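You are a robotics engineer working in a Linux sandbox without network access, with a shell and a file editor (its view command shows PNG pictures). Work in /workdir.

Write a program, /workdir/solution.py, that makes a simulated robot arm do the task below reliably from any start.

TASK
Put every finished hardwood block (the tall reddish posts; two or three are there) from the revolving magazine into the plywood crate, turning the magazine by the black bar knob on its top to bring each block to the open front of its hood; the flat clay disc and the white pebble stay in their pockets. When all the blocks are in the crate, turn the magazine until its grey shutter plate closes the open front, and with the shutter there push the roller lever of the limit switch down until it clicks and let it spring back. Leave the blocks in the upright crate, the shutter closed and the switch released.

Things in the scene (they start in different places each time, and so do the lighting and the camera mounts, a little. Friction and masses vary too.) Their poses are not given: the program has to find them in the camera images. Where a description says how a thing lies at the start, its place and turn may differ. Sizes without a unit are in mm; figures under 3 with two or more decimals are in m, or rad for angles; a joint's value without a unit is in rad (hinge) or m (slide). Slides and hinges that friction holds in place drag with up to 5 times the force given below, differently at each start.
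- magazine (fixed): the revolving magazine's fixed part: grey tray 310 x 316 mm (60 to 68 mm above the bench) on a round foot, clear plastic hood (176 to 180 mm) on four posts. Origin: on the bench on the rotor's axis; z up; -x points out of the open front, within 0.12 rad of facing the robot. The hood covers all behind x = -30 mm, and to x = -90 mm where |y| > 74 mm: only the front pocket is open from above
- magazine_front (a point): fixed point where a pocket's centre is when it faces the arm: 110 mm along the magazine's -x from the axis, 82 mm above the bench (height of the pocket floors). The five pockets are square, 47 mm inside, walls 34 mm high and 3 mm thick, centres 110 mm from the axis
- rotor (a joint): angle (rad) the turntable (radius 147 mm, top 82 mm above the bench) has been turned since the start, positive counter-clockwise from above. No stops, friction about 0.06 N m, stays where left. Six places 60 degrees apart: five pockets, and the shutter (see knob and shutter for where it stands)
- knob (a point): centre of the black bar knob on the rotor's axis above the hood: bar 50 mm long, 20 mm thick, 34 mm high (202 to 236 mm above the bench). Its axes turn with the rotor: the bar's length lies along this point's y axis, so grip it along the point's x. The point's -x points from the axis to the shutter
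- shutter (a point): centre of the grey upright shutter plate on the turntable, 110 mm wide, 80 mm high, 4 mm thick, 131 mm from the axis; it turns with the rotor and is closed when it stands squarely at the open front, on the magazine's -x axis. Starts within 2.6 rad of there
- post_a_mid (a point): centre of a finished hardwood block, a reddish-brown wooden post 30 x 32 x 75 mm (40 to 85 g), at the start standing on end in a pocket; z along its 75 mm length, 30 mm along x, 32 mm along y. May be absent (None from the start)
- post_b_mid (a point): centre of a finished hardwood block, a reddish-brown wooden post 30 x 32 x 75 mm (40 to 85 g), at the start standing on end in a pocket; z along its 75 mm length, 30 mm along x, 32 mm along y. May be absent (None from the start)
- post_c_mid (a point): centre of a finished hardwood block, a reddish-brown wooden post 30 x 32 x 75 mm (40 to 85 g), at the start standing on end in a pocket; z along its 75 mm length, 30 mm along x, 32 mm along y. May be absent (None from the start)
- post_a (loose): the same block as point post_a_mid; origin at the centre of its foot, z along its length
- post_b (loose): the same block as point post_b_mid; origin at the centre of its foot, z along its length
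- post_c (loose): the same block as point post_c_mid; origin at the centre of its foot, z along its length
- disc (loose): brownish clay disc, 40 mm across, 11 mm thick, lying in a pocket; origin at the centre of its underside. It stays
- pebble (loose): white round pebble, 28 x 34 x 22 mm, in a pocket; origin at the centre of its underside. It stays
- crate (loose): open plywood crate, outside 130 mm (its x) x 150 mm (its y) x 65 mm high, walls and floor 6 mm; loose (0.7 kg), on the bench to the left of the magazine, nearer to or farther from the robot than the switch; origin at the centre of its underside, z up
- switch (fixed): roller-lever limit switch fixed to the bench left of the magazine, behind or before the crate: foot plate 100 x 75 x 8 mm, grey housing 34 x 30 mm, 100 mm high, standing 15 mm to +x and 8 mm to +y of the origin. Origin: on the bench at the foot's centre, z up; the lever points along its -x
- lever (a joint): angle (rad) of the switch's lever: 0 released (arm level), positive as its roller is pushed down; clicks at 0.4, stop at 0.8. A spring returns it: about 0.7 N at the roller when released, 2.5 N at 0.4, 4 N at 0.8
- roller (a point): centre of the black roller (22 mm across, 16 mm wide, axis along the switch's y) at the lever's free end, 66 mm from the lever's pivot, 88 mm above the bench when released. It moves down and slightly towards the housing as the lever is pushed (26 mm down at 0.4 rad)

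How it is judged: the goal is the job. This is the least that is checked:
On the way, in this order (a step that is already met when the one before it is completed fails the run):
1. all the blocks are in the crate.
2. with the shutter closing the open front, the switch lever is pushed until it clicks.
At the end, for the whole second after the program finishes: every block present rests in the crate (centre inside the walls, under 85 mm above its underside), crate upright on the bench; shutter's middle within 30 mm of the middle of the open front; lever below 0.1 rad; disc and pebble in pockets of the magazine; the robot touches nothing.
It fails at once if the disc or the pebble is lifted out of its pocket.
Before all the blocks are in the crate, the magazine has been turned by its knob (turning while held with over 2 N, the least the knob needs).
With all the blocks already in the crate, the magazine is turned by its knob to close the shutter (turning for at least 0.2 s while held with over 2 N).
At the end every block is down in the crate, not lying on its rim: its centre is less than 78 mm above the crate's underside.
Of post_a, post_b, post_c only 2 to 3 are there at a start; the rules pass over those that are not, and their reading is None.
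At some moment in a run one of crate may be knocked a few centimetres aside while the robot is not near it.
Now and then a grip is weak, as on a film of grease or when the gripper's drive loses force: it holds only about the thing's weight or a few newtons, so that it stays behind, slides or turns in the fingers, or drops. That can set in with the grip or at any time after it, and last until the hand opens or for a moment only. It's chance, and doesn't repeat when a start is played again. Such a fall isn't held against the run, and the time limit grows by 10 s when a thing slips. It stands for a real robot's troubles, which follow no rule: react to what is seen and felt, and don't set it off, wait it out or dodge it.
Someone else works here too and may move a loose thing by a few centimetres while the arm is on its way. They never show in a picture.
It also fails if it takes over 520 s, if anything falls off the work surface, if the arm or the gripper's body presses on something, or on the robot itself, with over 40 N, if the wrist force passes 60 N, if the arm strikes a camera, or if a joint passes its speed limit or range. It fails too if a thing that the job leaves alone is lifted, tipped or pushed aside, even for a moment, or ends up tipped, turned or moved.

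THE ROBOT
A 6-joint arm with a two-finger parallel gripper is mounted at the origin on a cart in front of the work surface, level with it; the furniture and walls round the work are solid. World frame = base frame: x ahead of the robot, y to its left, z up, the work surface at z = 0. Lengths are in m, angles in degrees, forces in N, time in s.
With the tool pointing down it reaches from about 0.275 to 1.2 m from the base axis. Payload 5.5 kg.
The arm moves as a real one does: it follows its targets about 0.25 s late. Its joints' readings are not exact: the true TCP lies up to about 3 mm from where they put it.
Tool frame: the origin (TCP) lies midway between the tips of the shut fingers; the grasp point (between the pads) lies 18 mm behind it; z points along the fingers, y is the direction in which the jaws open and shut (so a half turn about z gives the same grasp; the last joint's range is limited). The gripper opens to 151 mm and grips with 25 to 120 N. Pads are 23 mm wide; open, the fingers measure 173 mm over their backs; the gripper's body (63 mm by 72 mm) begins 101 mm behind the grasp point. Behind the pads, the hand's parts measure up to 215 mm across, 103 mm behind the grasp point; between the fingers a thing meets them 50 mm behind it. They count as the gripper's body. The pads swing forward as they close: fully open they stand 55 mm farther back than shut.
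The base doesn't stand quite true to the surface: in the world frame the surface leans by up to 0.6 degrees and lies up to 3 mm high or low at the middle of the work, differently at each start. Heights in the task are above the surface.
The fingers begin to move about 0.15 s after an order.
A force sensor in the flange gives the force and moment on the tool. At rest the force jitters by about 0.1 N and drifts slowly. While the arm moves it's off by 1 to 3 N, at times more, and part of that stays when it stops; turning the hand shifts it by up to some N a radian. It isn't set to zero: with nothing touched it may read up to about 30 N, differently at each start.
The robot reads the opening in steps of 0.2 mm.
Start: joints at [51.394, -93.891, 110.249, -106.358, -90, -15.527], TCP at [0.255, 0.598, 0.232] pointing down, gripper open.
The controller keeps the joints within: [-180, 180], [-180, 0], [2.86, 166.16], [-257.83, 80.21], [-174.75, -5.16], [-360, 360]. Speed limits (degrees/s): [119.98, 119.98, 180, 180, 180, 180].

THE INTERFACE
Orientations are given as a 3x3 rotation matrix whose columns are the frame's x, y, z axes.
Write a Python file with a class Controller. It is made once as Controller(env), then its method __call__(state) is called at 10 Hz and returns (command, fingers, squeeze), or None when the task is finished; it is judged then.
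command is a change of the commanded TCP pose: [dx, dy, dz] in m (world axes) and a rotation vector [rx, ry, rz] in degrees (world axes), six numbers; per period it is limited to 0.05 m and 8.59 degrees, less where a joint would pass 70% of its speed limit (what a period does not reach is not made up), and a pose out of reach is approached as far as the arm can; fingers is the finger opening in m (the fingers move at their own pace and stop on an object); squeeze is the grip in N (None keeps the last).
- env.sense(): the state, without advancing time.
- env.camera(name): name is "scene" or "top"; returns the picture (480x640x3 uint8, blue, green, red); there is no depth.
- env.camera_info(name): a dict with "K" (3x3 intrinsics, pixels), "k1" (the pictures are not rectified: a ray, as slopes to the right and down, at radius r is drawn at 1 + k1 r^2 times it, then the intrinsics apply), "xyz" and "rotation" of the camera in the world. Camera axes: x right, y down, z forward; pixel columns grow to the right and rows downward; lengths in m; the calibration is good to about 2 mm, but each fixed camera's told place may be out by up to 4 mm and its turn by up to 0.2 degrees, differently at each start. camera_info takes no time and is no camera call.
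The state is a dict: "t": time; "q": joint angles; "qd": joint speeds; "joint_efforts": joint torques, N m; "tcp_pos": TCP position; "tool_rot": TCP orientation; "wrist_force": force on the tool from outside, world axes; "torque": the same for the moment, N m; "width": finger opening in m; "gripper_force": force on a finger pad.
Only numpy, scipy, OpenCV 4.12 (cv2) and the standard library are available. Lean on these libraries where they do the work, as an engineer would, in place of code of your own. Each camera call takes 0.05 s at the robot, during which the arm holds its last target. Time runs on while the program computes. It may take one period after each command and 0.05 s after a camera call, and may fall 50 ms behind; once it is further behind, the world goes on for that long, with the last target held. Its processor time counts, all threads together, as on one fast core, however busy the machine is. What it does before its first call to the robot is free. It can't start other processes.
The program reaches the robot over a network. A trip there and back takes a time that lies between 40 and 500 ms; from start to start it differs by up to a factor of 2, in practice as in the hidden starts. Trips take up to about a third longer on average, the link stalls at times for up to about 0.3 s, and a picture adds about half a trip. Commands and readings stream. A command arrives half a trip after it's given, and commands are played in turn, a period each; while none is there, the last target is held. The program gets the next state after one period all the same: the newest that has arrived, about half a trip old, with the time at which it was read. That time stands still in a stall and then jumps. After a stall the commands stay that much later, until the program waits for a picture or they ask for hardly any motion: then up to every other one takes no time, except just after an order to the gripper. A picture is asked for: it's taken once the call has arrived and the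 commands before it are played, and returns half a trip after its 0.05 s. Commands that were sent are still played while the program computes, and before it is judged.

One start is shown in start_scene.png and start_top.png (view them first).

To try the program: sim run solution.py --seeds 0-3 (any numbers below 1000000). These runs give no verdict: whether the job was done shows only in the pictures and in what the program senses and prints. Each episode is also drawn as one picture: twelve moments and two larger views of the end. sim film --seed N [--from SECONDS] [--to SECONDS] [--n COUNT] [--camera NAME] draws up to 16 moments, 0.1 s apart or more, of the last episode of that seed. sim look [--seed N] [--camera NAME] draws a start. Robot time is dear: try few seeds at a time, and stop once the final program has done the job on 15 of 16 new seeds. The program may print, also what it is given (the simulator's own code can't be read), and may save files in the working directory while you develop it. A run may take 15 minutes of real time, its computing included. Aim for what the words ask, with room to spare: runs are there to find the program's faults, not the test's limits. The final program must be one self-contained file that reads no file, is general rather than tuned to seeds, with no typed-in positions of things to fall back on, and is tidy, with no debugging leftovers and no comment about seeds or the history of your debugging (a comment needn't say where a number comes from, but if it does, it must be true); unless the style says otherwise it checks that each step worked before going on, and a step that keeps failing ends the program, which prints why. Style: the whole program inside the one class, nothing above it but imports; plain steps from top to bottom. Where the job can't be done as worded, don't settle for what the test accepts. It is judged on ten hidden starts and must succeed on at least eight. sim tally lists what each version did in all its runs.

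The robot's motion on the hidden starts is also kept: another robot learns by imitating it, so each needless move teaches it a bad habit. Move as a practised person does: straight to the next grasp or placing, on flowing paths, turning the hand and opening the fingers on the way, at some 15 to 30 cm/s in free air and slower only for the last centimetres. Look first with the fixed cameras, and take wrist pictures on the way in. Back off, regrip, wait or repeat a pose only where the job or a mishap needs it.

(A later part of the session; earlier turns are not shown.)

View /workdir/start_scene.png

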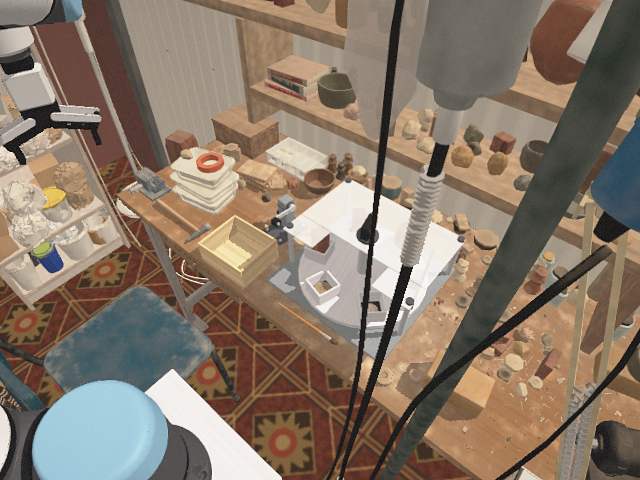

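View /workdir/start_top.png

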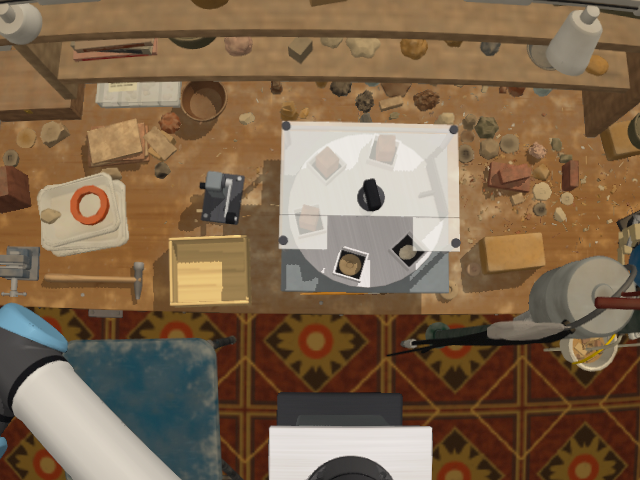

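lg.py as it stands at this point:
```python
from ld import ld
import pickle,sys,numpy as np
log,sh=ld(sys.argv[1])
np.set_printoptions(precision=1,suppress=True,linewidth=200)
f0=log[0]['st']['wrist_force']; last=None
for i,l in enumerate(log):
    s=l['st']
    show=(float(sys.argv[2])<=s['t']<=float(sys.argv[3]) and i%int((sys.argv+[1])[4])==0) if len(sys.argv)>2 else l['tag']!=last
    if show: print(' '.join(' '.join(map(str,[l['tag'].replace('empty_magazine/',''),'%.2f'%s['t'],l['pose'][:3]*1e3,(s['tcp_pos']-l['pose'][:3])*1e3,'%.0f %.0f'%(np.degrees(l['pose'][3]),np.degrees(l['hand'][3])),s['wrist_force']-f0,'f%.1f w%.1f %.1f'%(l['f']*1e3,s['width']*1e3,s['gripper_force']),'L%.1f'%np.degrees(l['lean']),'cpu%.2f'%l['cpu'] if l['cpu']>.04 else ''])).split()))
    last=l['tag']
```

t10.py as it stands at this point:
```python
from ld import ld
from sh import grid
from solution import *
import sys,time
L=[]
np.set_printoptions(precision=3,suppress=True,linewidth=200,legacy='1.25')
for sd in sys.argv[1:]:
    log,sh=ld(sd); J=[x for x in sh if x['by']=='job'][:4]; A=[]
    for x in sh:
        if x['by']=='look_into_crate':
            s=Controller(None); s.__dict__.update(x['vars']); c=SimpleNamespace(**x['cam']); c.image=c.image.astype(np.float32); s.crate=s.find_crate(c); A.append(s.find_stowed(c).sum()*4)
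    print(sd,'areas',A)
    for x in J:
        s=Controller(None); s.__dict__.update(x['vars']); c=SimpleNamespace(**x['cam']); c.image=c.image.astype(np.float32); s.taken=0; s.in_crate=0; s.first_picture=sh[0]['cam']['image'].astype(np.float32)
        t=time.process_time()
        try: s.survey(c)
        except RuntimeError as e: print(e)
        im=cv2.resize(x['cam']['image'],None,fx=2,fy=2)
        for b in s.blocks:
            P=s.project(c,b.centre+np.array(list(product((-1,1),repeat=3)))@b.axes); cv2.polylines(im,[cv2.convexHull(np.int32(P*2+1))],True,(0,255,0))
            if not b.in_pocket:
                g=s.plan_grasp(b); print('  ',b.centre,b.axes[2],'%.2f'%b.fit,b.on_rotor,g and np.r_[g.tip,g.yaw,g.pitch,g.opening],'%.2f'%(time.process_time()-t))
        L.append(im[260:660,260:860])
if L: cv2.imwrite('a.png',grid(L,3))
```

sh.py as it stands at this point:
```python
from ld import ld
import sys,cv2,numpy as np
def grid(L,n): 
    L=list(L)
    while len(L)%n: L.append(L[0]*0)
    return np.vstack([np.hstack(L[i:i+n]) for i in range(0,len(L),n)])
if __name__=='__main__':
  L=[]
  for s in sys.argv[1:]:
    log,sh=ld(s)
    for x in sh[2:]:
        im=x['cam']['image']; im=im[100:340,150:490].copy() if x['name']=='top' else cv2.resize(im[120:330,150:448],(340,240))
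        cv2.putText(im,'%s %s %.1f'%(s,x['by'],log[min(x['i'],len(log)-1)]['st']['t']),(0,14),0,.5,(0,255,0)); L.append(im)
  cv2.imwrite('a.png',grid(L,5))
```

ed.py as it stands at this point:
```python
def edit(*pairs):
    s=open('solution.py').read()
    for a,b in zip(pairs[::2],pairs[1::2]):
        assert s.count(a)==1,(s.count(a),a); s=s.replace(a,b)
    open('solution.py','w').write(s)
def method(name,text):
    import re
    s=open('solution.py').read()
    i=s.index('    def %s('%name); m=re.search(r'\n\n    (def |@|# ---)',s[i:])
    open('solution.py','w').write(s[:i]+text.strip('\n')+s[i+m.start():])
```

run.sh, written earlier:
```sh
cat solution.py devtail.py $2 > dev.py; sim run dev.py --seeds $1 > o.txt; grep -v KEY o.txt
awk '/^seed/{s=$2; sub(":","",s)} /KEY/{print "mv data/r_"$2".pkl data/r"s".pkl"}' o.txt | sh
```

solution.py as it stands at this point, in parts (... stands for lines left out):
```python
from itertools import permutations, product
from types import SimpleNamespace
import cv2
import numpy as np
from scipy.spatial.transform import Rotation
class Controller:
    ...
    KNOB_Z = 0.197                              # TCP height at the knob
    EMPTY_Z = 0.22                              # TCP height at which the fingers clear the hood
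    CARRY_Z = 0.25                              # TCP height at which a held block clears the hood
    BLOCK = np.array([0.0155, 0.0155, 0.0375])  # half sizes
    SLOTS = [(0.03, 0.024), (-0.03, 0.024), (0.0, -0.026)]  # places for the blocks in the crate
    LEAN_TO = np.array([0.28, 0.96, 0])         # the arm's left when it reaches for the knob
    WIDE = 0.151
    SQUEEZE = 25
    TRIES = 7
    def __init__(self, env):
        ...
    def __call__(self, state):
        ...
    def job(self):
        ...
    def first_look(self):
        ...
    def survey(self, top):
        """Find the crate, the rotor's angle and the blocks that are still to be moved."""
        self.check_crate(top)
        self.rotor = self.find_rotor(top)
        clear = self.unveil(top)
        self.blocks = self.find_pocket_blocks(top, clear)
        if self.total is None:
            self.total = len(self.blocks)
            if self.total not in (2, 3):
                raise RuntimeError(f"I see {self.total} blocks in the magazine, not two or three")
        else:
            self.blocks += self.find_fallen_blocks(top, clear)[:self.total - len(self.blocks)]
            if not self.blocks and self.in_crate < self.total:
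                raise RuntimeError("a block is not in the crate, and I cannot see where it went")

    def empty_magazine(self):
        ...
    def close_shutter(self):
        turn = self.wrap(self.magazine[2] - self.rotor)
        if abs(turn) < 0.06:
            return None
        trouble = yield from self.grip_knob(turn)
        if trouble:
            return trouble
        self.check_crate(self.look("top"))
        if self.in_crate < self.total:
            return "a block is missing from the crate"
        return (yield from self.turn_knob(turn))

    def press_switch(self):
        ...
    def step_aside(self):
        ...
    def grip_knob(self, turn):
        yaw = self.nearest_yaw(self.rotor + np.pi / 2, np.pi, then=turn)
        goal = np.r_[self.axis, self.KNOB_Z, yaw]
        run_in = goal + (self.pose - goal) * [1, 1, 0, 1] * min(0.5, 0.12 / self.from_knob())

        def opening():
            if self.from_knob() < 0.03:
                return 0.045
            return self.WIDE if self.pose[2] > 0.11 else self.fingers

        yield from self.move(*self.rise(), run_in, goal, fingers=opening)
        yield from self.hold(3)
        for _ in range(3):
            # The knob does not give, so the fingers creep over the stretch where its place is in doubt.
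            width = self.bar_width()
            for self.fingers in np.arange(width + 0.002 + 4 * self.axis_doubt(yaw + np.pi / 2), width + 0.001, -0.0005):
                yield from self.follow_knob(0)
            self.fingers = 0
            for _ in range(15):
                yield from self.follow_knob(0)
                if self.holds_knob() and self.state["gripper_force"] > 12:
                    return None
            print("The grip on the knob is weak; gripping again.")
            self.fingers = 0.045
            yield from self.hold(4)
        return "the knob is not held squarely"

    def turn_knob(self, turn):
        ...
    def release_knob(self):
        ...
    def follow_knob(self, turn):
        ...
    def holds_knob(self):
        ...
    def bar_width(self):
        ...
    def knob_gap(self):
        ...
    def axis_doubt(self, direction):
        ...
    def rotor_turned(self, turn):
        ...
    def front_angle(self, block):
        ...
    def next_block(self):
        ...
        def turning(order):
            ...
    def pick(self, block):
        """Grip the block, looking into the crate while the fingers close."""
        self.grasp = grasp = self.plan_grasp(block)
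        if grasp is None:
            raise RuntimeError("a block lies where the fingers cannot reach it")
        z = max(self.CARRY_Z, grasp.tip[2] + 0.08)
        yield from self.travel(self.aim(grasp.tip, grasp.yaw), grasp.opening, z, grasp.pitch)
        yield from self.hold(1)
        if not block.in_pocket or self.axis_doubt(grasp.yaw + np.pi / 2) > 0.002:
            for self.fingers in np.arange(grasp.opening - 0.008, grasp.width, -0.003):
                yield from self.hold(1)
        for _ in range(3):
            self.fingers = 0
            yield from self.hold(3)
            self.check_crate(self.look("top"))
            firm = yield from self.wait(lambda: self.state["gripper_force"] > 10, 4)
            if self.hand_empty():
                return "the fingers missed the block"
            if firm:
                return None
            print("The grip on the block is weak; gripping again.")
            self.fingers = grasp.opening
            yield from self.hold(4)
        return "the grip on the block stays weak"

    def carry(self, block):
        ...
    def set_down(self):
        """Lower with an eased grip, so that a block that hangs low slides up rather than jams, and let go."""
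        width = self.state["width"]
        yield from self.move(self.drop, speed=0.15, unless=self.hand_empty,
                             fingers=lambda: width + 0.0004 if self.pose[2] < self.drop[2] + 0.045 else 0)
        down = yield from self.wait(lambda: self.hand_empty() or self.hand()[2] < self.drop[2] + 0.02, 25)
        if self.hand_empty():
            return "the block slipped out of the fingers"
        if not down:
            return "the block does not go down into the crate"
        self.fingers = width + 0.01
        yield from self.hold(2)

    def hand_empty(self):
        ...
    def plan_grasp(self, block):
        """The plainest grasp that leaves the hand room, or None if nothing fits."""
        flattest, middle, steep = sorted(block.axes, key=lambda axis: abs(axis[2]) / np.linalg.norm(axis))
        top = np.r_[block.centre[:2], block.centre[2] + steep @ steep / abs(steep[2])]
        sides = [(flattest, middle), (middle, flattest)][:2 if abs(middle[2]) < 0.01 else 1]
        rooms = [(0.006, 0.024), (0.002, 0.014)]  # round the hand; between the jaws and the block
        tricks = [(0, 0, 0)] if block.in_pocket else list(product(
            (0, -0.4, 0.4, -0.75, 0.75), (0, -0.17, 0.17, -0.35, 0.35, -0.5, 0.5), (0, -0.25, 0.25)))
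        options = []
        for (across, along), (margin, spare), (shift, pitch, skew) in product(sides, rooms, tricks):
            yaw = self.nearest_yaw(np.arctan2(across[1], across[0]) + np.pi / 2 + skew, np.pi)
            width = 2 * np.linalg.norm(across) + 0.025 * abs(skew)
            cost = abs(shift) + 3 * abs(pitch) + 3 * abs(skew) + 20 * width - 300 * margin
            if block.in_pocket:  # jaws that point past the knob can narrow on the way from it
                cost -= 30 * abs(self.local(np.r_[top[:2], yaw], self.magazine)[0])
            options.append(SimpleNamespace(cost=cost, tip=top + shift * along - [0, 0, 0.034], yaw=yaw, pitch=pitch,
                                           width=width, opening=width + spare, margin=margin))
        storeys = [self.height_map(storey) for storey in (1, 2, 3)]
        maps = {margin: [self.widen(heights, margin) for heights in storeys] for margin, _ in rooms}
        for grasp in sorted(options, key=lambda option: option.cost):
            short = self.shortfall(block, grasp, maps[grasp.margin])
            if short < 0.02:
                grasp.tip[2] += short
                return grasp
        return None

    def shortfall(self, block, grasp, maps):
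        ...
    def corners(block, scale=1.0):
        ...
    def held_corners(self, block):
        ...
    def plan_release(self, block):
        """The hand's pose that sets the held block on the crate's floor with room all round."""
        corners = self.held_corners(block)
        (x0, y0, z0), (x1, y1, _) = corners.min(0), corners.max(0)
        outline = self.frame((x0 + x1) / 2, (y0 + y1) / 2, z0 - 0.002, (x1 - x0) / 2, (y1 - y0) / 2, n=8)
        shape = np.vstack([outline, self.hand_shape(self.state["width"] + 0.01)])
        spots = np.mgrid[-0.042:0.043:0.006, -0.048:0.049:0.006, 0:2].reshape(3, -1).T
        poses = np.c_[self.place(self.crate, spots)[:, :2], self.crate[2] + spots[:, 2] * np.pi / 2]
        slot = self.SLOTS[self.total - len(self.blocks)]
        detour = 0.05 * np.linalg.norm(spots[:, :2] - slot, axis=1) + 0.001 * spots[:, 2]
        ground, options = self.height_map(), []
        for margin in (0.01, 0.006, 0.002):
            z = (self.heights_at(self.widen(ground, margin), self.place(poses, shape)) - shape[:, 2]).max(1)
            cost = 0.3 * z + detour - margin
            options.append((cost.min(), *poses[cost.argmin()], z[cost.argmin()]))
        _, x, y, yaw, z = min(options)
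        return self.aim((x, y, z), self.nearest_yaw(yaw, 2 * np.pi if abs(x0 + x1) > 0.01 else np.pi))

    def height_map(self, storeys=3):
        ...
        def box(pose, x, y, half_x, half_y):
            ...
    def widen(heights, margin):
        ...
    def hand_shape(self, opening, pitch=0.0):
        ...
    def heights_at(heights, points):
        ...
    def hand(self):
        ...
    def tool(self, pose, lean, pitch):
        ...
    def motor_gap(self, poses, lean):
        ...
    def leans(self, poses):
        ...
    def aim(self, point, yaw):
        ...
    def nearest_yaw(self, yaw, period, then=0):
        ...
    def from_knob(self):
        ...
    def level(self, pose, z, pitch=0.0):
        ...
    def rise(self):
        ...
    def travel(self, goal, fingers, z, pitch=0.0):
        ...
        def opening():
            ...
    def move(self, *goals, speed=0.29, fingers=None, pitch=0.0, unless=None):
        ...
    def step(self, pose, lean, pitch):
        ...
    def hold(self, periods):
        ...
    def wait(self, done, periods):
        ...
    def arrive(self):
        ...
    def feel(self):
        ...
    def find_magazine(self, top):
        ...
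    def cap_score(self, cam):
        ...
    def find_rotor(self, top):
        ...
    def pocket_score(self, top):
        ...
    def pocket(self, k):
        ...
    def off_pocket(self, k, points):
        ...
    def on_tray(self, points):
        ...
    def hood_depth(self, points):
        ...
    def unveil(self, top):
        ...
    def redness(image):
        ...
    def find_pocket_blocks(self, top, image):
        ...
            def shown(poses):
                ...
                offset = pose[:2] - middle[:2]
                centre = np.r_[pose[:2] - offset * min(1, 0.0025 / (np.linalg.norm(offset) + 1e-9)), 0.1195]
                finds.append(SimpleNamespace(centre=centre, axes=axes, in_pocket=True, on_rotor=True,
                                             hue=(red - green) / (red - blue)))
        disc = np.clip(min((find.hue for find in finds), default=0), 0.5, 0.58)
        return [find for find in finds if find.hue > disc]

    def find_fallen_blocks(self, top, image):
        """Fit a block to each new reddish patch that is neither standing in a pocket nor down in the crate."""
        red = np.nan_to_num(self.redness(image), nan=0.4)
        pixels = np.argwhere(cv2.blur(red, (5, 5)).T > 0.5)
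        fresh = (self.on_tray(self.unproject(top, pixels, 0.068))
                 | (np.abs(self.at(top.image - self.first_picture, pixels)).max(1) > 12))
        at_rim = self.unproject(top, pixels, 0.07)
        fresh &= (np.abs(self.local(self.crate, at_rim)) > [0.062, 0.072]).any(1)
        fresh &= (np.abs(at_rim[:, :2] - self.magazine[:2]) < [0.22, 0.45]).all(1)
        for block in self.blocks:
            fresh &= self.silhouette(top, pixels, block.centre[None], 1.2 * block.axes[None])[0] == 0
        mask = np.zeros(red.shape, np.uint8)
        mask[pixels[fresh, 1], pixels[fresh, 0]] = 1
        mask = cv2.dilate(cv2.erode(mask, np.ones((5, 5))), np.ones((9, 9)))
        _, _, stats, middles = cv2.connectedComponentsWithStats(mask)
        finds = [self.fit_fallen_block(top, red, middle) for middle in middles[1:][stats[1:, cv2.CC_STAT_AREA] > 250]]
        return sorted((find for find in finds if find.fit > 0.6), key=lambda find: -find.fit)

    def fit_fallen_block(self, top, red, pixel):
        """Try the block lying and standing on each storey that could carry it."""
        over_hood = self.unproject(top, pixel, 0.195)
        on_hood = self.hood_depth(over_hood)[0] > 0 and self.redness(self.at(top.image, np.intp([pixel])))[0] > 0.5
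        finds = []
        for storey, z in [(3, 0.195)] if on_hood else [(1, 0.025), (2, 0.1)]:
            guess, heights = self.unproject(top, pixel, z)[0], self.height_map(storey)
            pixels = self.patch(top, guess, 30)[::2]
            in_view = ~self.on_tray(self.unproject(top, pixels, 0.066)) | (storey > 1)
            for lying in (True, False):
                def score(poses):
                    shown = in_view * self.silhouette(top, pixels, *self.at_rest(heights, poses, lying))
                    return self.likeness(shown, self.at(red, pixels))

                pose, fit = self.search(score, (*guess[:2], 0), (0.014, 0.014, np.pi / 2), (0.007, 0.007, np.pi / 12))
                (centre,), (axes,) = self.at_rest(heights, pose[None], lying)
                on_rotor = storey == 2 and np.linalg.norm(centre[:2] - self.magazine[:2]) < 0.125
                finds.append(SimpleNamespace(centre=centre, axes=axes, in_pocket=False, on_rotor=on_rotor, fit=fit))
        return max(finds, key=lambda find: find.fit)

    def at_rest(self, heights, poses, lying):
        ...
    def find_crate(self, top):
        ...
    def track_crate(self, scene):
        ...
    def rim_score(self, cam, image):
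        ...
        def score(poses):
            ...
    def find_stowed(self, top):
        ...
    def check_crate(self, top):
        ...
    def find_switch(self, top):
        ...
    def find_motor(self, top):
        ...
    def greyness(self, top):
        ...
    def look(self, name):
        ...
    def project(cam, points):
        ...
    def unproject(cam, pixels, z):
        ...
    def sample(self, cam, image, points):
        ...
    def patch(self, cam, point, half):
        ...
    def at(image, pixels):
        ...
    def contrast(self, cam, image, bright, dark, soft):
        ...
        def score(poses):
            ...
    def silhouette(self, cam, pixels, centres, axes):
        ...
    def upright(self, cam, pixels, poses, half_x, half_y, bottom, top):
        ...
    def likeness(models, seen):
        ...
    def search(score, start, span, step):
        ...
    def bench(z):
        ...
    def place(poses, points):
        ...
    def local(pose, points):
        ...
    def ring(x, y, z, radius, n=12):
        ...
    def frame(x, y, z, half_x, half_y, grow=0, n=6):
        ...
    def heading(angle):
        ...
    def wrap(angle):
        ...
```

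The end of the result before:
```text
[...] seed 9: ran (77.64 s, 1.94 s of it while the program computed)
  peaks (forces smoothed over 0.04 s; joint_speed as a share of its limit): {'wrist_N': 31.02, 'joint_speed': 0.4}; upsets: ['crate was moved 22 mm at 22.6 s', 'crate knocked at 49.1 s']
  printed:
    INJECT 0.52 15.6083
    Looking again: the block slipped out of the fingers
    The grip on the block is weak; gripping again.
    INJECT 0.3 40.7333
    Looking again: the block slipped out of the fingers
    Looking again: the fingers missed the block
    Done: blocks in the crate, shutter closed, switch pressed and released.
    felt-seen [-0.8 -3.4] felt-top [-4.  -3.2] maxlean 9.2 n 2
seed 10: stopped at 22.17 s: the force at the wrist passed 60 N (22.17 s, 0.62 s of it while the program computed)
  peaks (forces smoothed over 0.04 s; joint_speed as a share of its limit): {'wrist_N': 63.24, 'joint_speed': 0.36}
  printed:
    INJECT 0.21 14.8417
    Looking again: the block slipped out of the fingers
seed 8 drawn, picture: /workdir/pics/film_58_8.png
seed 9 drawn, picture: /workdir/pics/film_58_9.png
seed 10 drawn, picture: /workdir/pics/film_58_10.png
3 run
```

```bash
cd /workdir; python3 lg.py 10 21 23; python3 lg.py 9 | awk '$2>19 && $2<66'; python3 t10.py 9 10; cp a.png b.png; python3 sh.py 8 9 10
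```

View /workdir/a.png

View /workdir/b.png

View /workdir/pics/film_58_10.png

```text
pick/travel/move 21.02 [454.9 -63.4 184.4] [-65.7 156.5 65.7] 11 8 [1.8 2.5 0.6] f55.0 w55.0 0.0 L0.0
pick/travel/move 21.13 [454.9 -63.4 165.7] [-54. 129.7 84.5] 11 8 [1.7 2.9 0.5] f55.0 w55.0 0.0 L0.0
pick/travel/move 21.23 [454.9 -63.4 150.3] [-43.9 106.6 99.7] 11 9 [1.5 1.5 0.2] f55.0 w55.0 0.0 L0.0
pick/travel/move 21.33 [454.9 -63.4 138.4] [-31.8 78.9 110.2] 11 9 [1.7 1.6 2.3] f55.0 w55.0 0.0 L0.0
pick/travel/move 21.43 [454.9 -63.4 129.8] [-20.9 54.2 113.2] 11 10 [2.3 2.8 0.5] f55.0 w55.0 0.0 L0.0
pick/travel/move 21.52 [454.9 -63.4 124.9] [-13.2 36.2 109.1] 11 10 [3.7 1.3 0.2] f55.0 w55.0 0.0 L0.0
pick/travel/move 21.61 [454.9 -63.4 123. ] [-7.2 21.2 96.8] 11 11 [1.3 2.5 0.3] f55.0 w55.0 0.0 L0.0
pick/hold 21.73 [454.9 -63.4 123. ] [-2.7 9.6 75.6] 11 11 [ 2.7 1.3 -1.2] f55.0 w55.0 0.0 L0.0
pick/hold 21.82 [454.9 -63.4 123. ] [-1. 4.6 57.5] 11 11 [ 2.6 1.5 -1.1] f0.0 w55.0 0.0 L0.0
pick/hold 21.93 [454.9 -63.4 123. ] [-0.2 2.1 41.2] 11 11 [ 1.3 1.4 -1.1] f0.0 w55.0 0.0 L0.0
step_aside/hold 19.22 [278.5 340. 250. ] [ 63.4 -18.5 -2.1] 166 166 [-4.6 4.6 -0.4] f40.0 w40.0 0.0 L0.0
pick/travel/move 19.41 [281.8 336.6 250. ] [29.4 -6. -1.1] 164 166 [-4.2 5.5 -0.2] f99.0 w40.0 0.0 L0.0 cpu0.33
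pick/hold 22.78 [474.1 96.5 15.9] [ 0.8 8.1 64.5] 94 94 [-1.2 2.1 0.1] f99.0 w99.1 0.0 L0.0
pick/wait/hold 23.79 [474.1 96.5 15.9] [ 0.2 -3.3 0.5] 94 94 [-0.1 1.9 -0.3] f0.0 w82.0 0.0 L0.0 cpu0.07
pick/hold 24.86 [474.1 96.5 15.9] [ 0.2 -3.4 0.3] 94 94 [ 0.1 1.5 -0.4] f99.0 w74.6 5.2 L0.0
pick/wait/hold 25.52 [474.1 96.5 15.9] [ 0.2 -3.4 0.3] 94 94 [ 0.3 1.4 -0.1] f0.0 w91.7 0.0 L0.0 cpu0.08
carry/move 26.34 [474.1 97.1 19.2] [ 0.7 -4. -2.6] 94 94 [-0.8 1.7 5.7] f0.0 w73.5 26.3 L0.0 cpu0.04
carry/hold 29.04 [599.4 203.8 98. ] [-2.2 -1.7 70.8] 166 164 [-4.1 5.5 -1.5] f0.0 w73.2 28.0 L0.0
set_down/move 29.26 [599.4 203.8 94.8] [-0.1 -0.4 37.6] 166 166 [-4.5 5.5 -0.9] f0.0 w73.2 28.0 L0.0
set_down/wait/hold 30.67 [599.4 203.8 33. ] [ 0.3 0. 46.1] 166 166 [-3.6 5.8 -0.8] f73.6 w73.2 28.0 L0.0
set_down/hold 30.94 [599.4 203.8 33. ] [ 0.1 0. 17.7] 166 166 [-3.1 5.4 -1.6] f83.2 w73.2 28.0 L0.0
grip_knob/move 31.13 [599.4 203.8 36.8] [-0.1 -0. 2.2] 166 166 [-4. 5.2 -0.8] f83.2 w73.5 23.9 L0.2
grip_knob/hold 33.37 [575. -72.2 197. ] [ 6.7 65.3 1.2] 93 111 [-0.1 2.6 -0.8] f45.0 w150.8 0.0 L5.2
grip_knob/follow_knob 33.67 [575. -72.2 197. ] [ 1.8 18.6 0.2] 93 98 [ 0.8 2.4 -0.4] f22.7 w129.6 0.0 L5.2
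turn_knob/follow_knob 34.64 [574.7 -72.1 197. ] [-0.8 -1.7 0.3] 95 93 [-13.9 5.6 12.6] f19.4 w19.6 24.0 L5.2
turn_knob/release_knob/hold 36.45 [573.9 -72.3 197. ] [-0.5 -1.7 0. ] 153 151 [-7.1 3.4 -0.6] f151.0 w21.3 24.6 L5.2
turn_knob/release_knob/wait/hold 36.85 [573.9 -72.3 197. ] [-0.5 -1.7 0. ] 153 153 [-5.7 3.6 -1.7] f151.0 w21.3 24.7 L5.2
pick/travel/move 37.11 [572.1 -72.4 197. ] [ 1.3 -1.6 0. ] 154 153 [-3.1 5.6 -0.8] f151.0 w30.0 0.0 L5.7 cpu0.08
pick/hold 38.87 [465.4 -79.7 123. ] [14.3 -1.7 59.8] 205 198 [-6.8 5. -0.2] f55.0 w84.8 0.0 L0.0
pick/wait/hold 39.27 [465.4 -79.7 123. ] [ 0.7 -0.9 14.3] 205 205 [-6.6 5. -0.9] f0.0 w55.0 0.0 L0.0 cpu0.08
carry/move 40.12 [465.4 -79.7 126.3] [ 0.7 -0.4 -2.4] 205 205 [-8.6 5.6 11.1] f0.0 w31.2 26.9 L0.0 cpu0.04
carry/hold 41.63 [531.3 157.3 250. ] [ -51.7 -157.6 -3.7] 175 195 [-5.8 4.9 -0.8] f0.0 w20.3 0.0 L0.0
step_aside/hold 41.83 [531.3 157.3 250. ] [ -34.6 -106.7 -0.6] 175 189 [-4.8 5.3 -0.7] f40.0 w0.0 0.0 L0.0
step_aside/move 42.13 [526.3 160.8 250. ] [ -4. -35.1 0.4] 175 179 [-5.9 7.6 -0.3] f40.0 w0.0 0.0 L0.0
step_aside/hold 43.83 [278.5 340. 250. ] [ 56.2 -38.7 0.2] 175 175 [-5.1 5.9 -0.5] f40.0 w40.0 0.0 L0.0
pick/travel/move 44.03 [281.1 333.9 250. ] [ 25.4 -12.9 0.1] 174 175 [-4.8 5.6 -0.3] f55.0 w40.0 0.0 L0.0 cpu0.40
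pick/hold 47.77 [463.2 -95.5 122. ] [-1.7 6.7 68.3] 97 99 [ 0.4 2.5 -0.3] f55.0 w55.0 0.0 L0.0
pick/wait/hold 48.81 [463.2 -95.5 122. ] [0. 0. 0.2] 97 98 [-0.3 2.1 -0.2] f0.0 w38.1 0.0 L0.0 cpu0.10
carry/move 49.57 [463.2 -95.5 125.4] [ 0.3 -0.2 -3.1] 97 97 [-0.4 2.2 3.4] f0.0 w29.3 24.3 L0.5 cpu0.06
carry/hold 52.11 [525.3 214. 111. ] [-0. -6.2 65.9] 76 76 [ 1.3 0.7 -1.1] f0.0 w29.3 24.7 L0.0
set_down/move 52.30 [525.3 214. 107.8] [ 0.3 -1.8 37.4] 76 76 [ 0.6 0.2 -1.2] f29.7 w29.3 24.7 L0.0 cpu0.05
set_down/wait/hold 53.52 [525.3 214. 73. ] [ 0.1 0. 35.3] 76 76 [-0.5 0.5 -1. ] f29.7 w29.3 24.7 L0.0
set_down/hold 53.81 [525.3 214. 73. ] [ 0.1 0. 15.4] 76 76 [-0.1 1.3 -1.2] f39.3 w29.8 14.1 L0.0
pick/travel/move 54.02 [525.3 214. 76.5] [-0.1 -0. 1.1] 76 76 [ 0.5 0.3 -1.7] f55.0 w29.8 14.1 L0.0 cpu0.10
pick/hold 56.51 [463.5 -80.4 123. ] [ 3.2 8.2 70.1] 18 20 [-2.3 -3.4 -0.6] f55.0 w55.0 0.0 L0.0
pick/wait/hold 56.89 [463.5 -80.4 123. ] [ 0.5 0.4 16.1] 18 18 [-2.4 -3.4 -0.8] f0.0 w55.0 0.0 L0.0 cpu0.10
step_aside/hold 58.02 [463.5 -80.4 123. ] [0. 0. 0.] 18 18 [-2.5 -3.3 0.2] f40.0 w-0.0 0.0 L0.0
step_aside/move 58.32 [463.5 -80.4 126.3] [ 0. 0. -3.3] 18 18 [-2.6 -3.2 0.5] f40.0 w-0.0 0.0 L0.0
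step_aside/hold 60.92 [278.5 340. 250. ] [ 29.7 -63. -2.1] 18 18 [-3.1 -3.5 -0.4] f40.0 w40.0 0.0 L0.0
close_shutter/grip_knob/move 61.12 [282. 335.1 249.2] [ 12.2 -28.1 -0.2] 18 18 [-2. -3.4 -0.4] f151.0 w40.0 0.0 L0.2 cpu0.20
close_shutter/grip_knob/hold 64.28 [574.5 -72.6 197. ] [-44.9 62.9 1.5] -26 -20 [-5.9 -2.6 -0.4] f45.0 w150.8 0.0 L5.2
close_shutter/grip_knob/follow_knob 64.55 [574.5 -72.6 197. ] [-18. 24. 0.5] -26 -24 [-6.2 -3.7 0.1] f24.2 w140.9 0.0 L5.2
close_shutter/turn_knob/follow_knob 65.59 [574.5 -72.6 197. ] [-0.5 -1.8 0.3] -25 -26 [-11.6 -3.2 6.2] f21.0 w21.0 25.3 L5.2 cpu0.09
9 areas []
   [0.478 0.099 0.015] [0.037 0.002 0.   ] 0.97 False [0.478 0.099 0.016 1.636 0.17  0.099] 0.95
   [ 0.467 -0.092  0.131] [ 0.005 -0.037  0.   ] 0.95 True [ 0.467 -0.092  0.122  1.702  0.     0.055] 0.93
10 areas []
```

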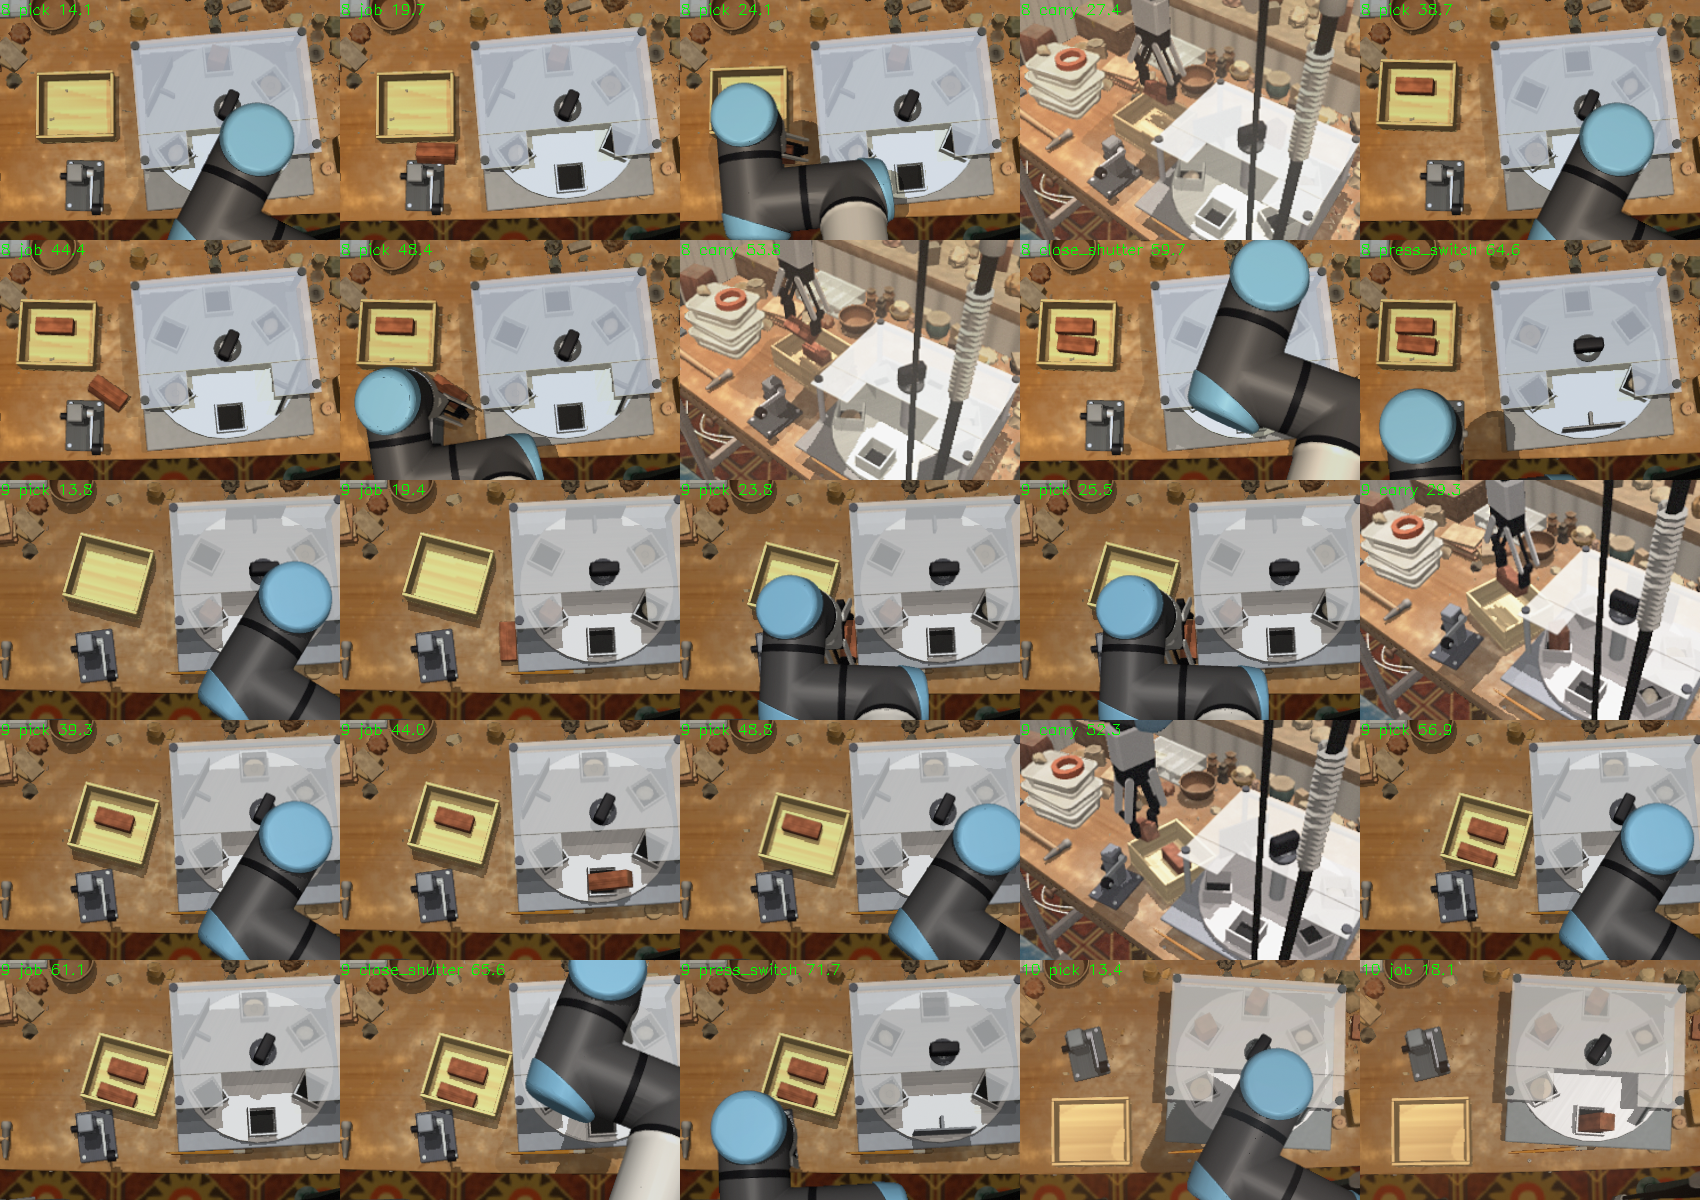

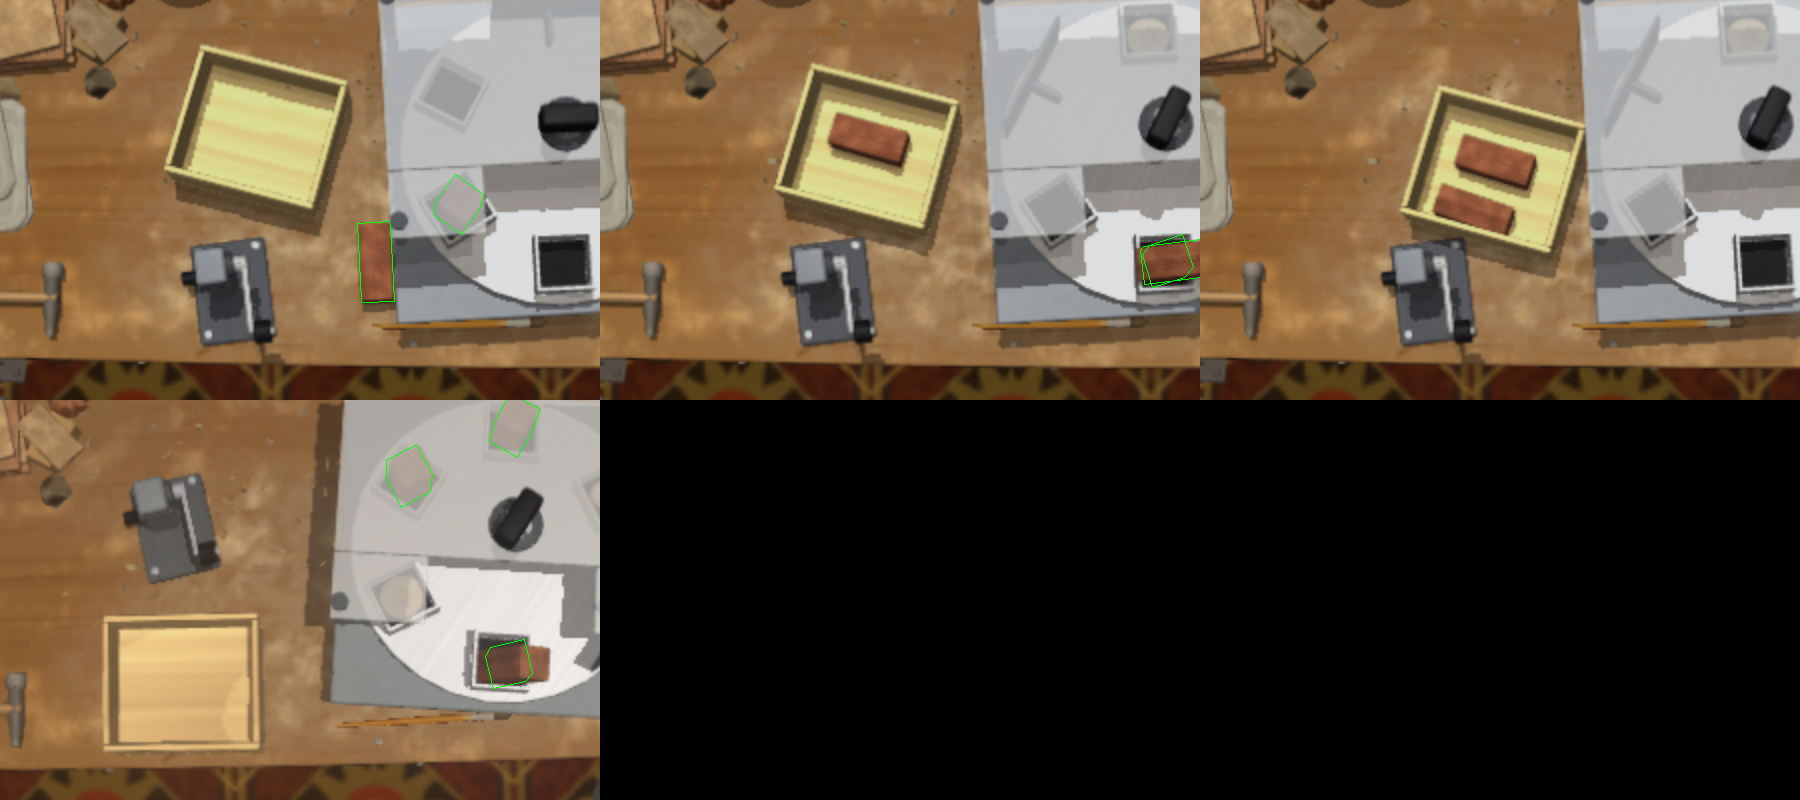

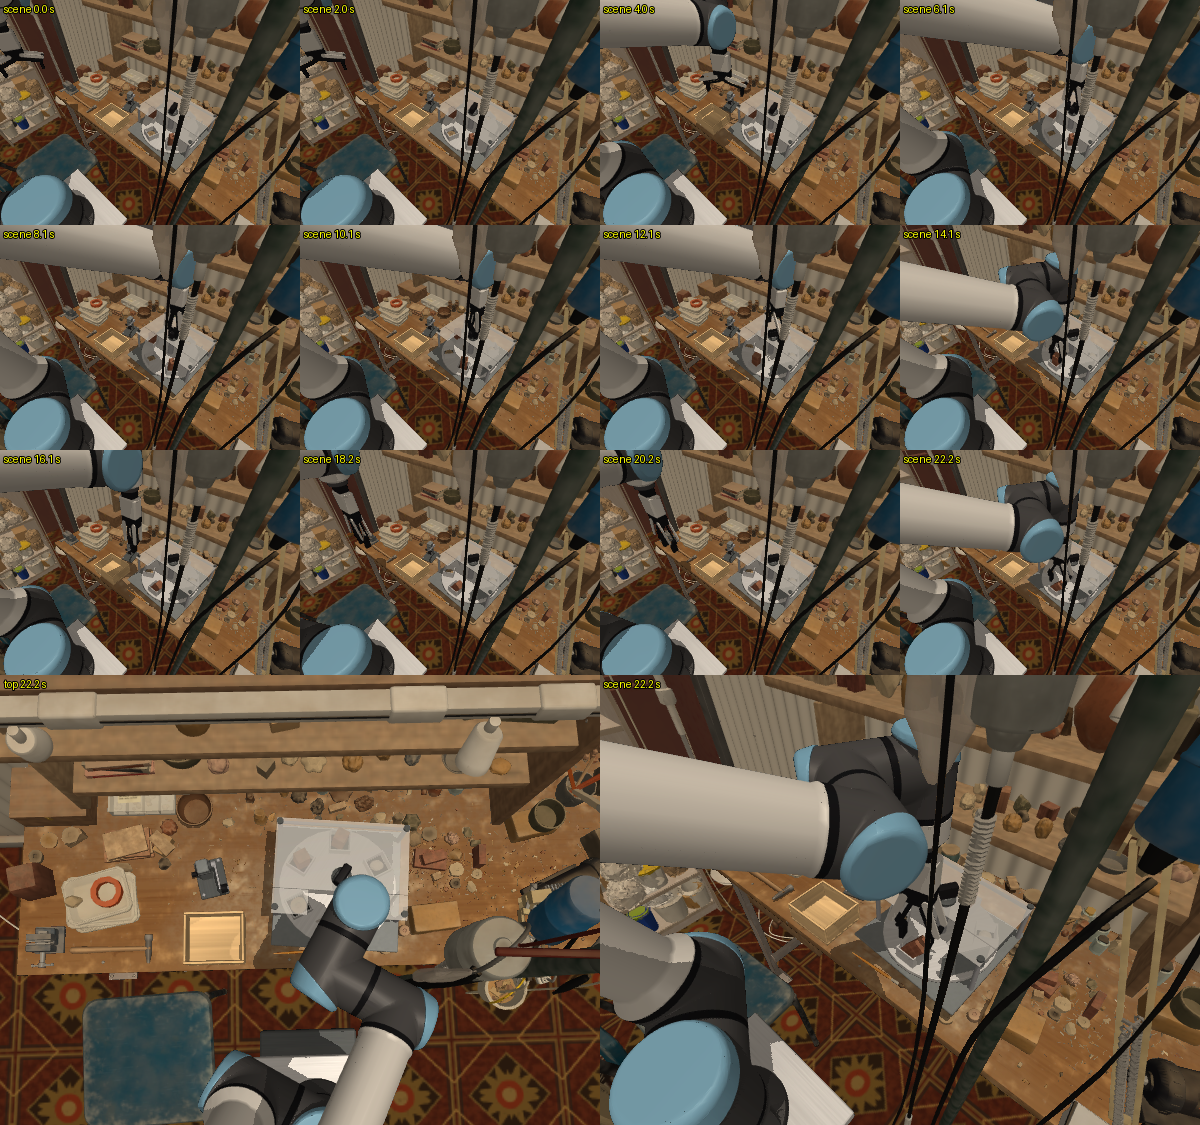

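```bash
cd /workdir; python3 - <<'E'
from ed import *
edit('''            self.blocks += self.find_fallen_blocks(top, clear)[:self.total - len(self.blocks)]
''','''            self.add_fallen_blocks(top, clear)
''',"def find_fallen_blocks(self","def add_fallen_blocks(self",
"that is neither standing in a pocket nor down in the crate.","that is not down in the crate or in a covered pocket.",
'''            fresh &= self.silhouette(top, pixels, block.centre[None], 1.2 * block.axes[None])[0] == 0
''','''            if self.hood_depth(block.centre) < -0.02:
                fresh &= self.silhouette(top, pixels, block.centre[None], 1.2 * block.axes[None])[0] == 0
'''.replace("< -0.02","> -0.02"),
'''        finds = [self.fit_fallen_block(top, red, middle) for middle in middles[1:][stats[1:, cv2.CC_STAT_AREA] > 250]]
        return sorted((find for find in finds if find.fit > 0.6), key=lambda find: -find.fit)
''','''        for middle in middles[1:][stats[1:, cv2.CC_STAT_AREA] > 250]:
            find = self.fit_fallen_block(top, red, middle)
            others = [block for block in self.blocks if np.linalg.norm(block.centre - find.centre) > 0.045]
            upright = find.axes[2, 2] > 0.99 * self.BLOCK[2]
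            if find.fit > 0.6 and not (upright and len(others) < len(self.blocks)):
                self.blocks = [*others, find][:self.total]
''',
'''"""Try the block lying and standing on each storey that could carry it."""''','''"""Try the block lying and standing on each storey that could carry it, and aslant in a pocket."""''',
'''            for lying in (True, False):
''','''            at_pocket = storey == 2 and min(self.off_pocket(k, guess) for k in range(1, 6)) < 0.025
            for tilt in (None, 0, 0.25, 0.5, 0.75) if at_pocket else (None, 0):
''',"poses, lying))","poses, tilt))","pose[None], lying)","pose[None], tilt)",
'''            self.check_crate(self.look("top"))
            firm = yield from self.wait(lambda: self.state["gripper_force"] > 10, 4)
''','''            if crate_in_view:
                self.check_crate(self.look("top"))
            firm = yield from self.wait(lambda: self.state["gripper_force"] > 10, 7 if crate_in_view else 15)
''','''        for _ in range(3):
            self.fingers = 0
''','''        crate_in_view = self.local(self.magazine, block.centre)[1] < 0.06 and not grasp.pitch
        for _ in range(3):
            self.fingers = 0
''',"width + 0.0004 if","width + 0.00045 if",
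'''            z = (self.heights_at(self.widen(ground, margin), self.place(poses, shape)) - shape[:, 2]).max(1)
            cost = 0.3 * z + detour - margin
''','''            under = self.heights_at(self.widen(ground, margin), self.place(poses, shape))
            z = (under - shape[:, 2]).max(1)
            cost = 0.3 * z + detour - margin + 0.01 * (under[:, :len(outline)] > 0.01).sum(1)
''')
method('at_rest','''
    def at_rest(self, heights, poses, tilt):
        """Centres and half axes of blocks that tilt along the yaw; with no tilt given they lie as low as they can."""
        along, slopes = np.linspace(-0.03, 0.03, 21), np.linspace(-0.9, 0.9, 19)
        ground = self.heights_at(heights, self.place(poses, np.outer(along, [1, 0, 0])))
        if tilt is None:
            z = (ground[:, None] - np.outer(np.tan(slopes), along)).max(2) + self.BLOCK[0] / np.cos(slopes)
            z, tilts = z.min(1), np.pi / 2 - slopes[z.argmin(1)]
        else:
            tilts = np.full(len(poses), tilt)
            z = np.where(tilts, 0.123, np.median(ground[:, 6:15], 1) + self.BLOCK[2])
        turns = Rotation.from_euler("ZY", np.c_[poses[:, 2], tilts]).as_matrix()
        return np.c_[poses[:, :2], z], (turns * self.BLOCK).transpose(0, 2, 1)
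''')
edit("[:2 if abs(middle[2]) < 0.01 else 1]","[:2 if abs(middle[2]) < 0.003 else 1]")
E
sed -i 's/260:860/340:940/' t10.py; python3 t10.py 5 7 9 10; cp a.png b.png; sh run.sh 10 inj.py; sh run.sh 13;  sh run.sh 15
```

View /workdir/b.png

```text
5 areas [0, 1324, 1324, 2724, 3988]
7 areas [0, 0, 0, 1088, 1084, 1080, 1080, 1084]
   [0.424 0.203 0.037] [ 0.    -0.     0.037] 0.86 False [0.428 0.192 0.041 1.931 0.    0.055] 1.29
   [0.424 0.203 0.037] [ 0.    -0.     0.037] 0.87 False [ 0.428  0.192  0.041 -1.211  0.     0.055] 0.98
9 areas []
   [0.478 0.099 0.015] [0.037 0.002 0.   ] 0.97 False [0.478 0.099 0.016 1.636 0.17  0.099] 0.94
   [ 0.467 -0.088  0.131] [ 0.004 -0.037  0.   ] 0.97 True [ 0.467 -0.088  0.122  1.669  0.     0.055] 1.05
10 areas []
   [ 0.454 -0.063  0.123] [-0.002 -0.018  0.033] 0.98 True [ 0.454 -0.063  0.132  1.473  0.     0.055] 1.09
seed 10: stopped at 88.99 s: the program stopped with an error, or used up its computing time (88.99 s, 2.38 s of it while the program computed)
  peaks (forces smoothed over 0.04 s; joint_speed as a share of its limit): {'wrist_N': 25.36, 'joint_speed': 0.58}; upsets: ['crate knocked at 58.9 s']
  printed:
    Traceback (most recent call last):
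      File "/workdir/dev.py", line 966, in __call__
        pickle.dump((s.log[-1:],s.shots[s.n:]),s.file); s.file.flush(); s.n=len(s.shots)
        ~~~~~~~~~~~^^^^^^^^^^^^^^^^^^^^^^^^^^^^^^^^^^^
    OSError: [Errno 27] File too large
    INJECT 0.21 14.8417
    Looking again: the block slipped out of the fingers
    The grip on the block is weak; gripping again.
    INJECT 0.84 42.4583
    Looking again: the block slipped out of the fingers
    INJECT 0.17 64.2583
    Looking again: the block slipped out of the fingers
seed 10 drawn, picture: /workdir/pics/film_59_10.png
1 run
seed 13: ran (61.05 s, 0.66 s of it while the program computed)
  peaks (forces smoothed over 0.04 s; joint_speed as a share of its limit): {'wrist_N': 21.84, 'joint_speed': 0.51}; upsets: ['crate was moved 32 mm at 3.8 s']
  printed:
    Done: blocks in the crate, shutter closed, switch pressed and released.
    felt-seen [ 0.8 -2.6] felt-top [-0.6 -2.1] maxlean 6.3 n 3
seed 13 drawn, picture: /workdir/pics/film_60_13.png
1 run
seed 15: ran (51.38 s, 0.57 s of it while the program computed)
  peaks (forces smoothed over 0.04 s; joint_speed as a share of its limit): {'wrist_N': 27.96, 'joint_speed': 0.53}; upsets: ['crate knocked at 35.8 s']
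  printed:
    Done: blocks in the crate, shutter closed, switch pressed and released.
    felt-seen [ 4.2 -0.4] felt-top [ 2.3 -4.1] maxlean 0.0 n 2
seed 15 drawn, picture: /workdir/pics/film_61_15.png
1 run
```

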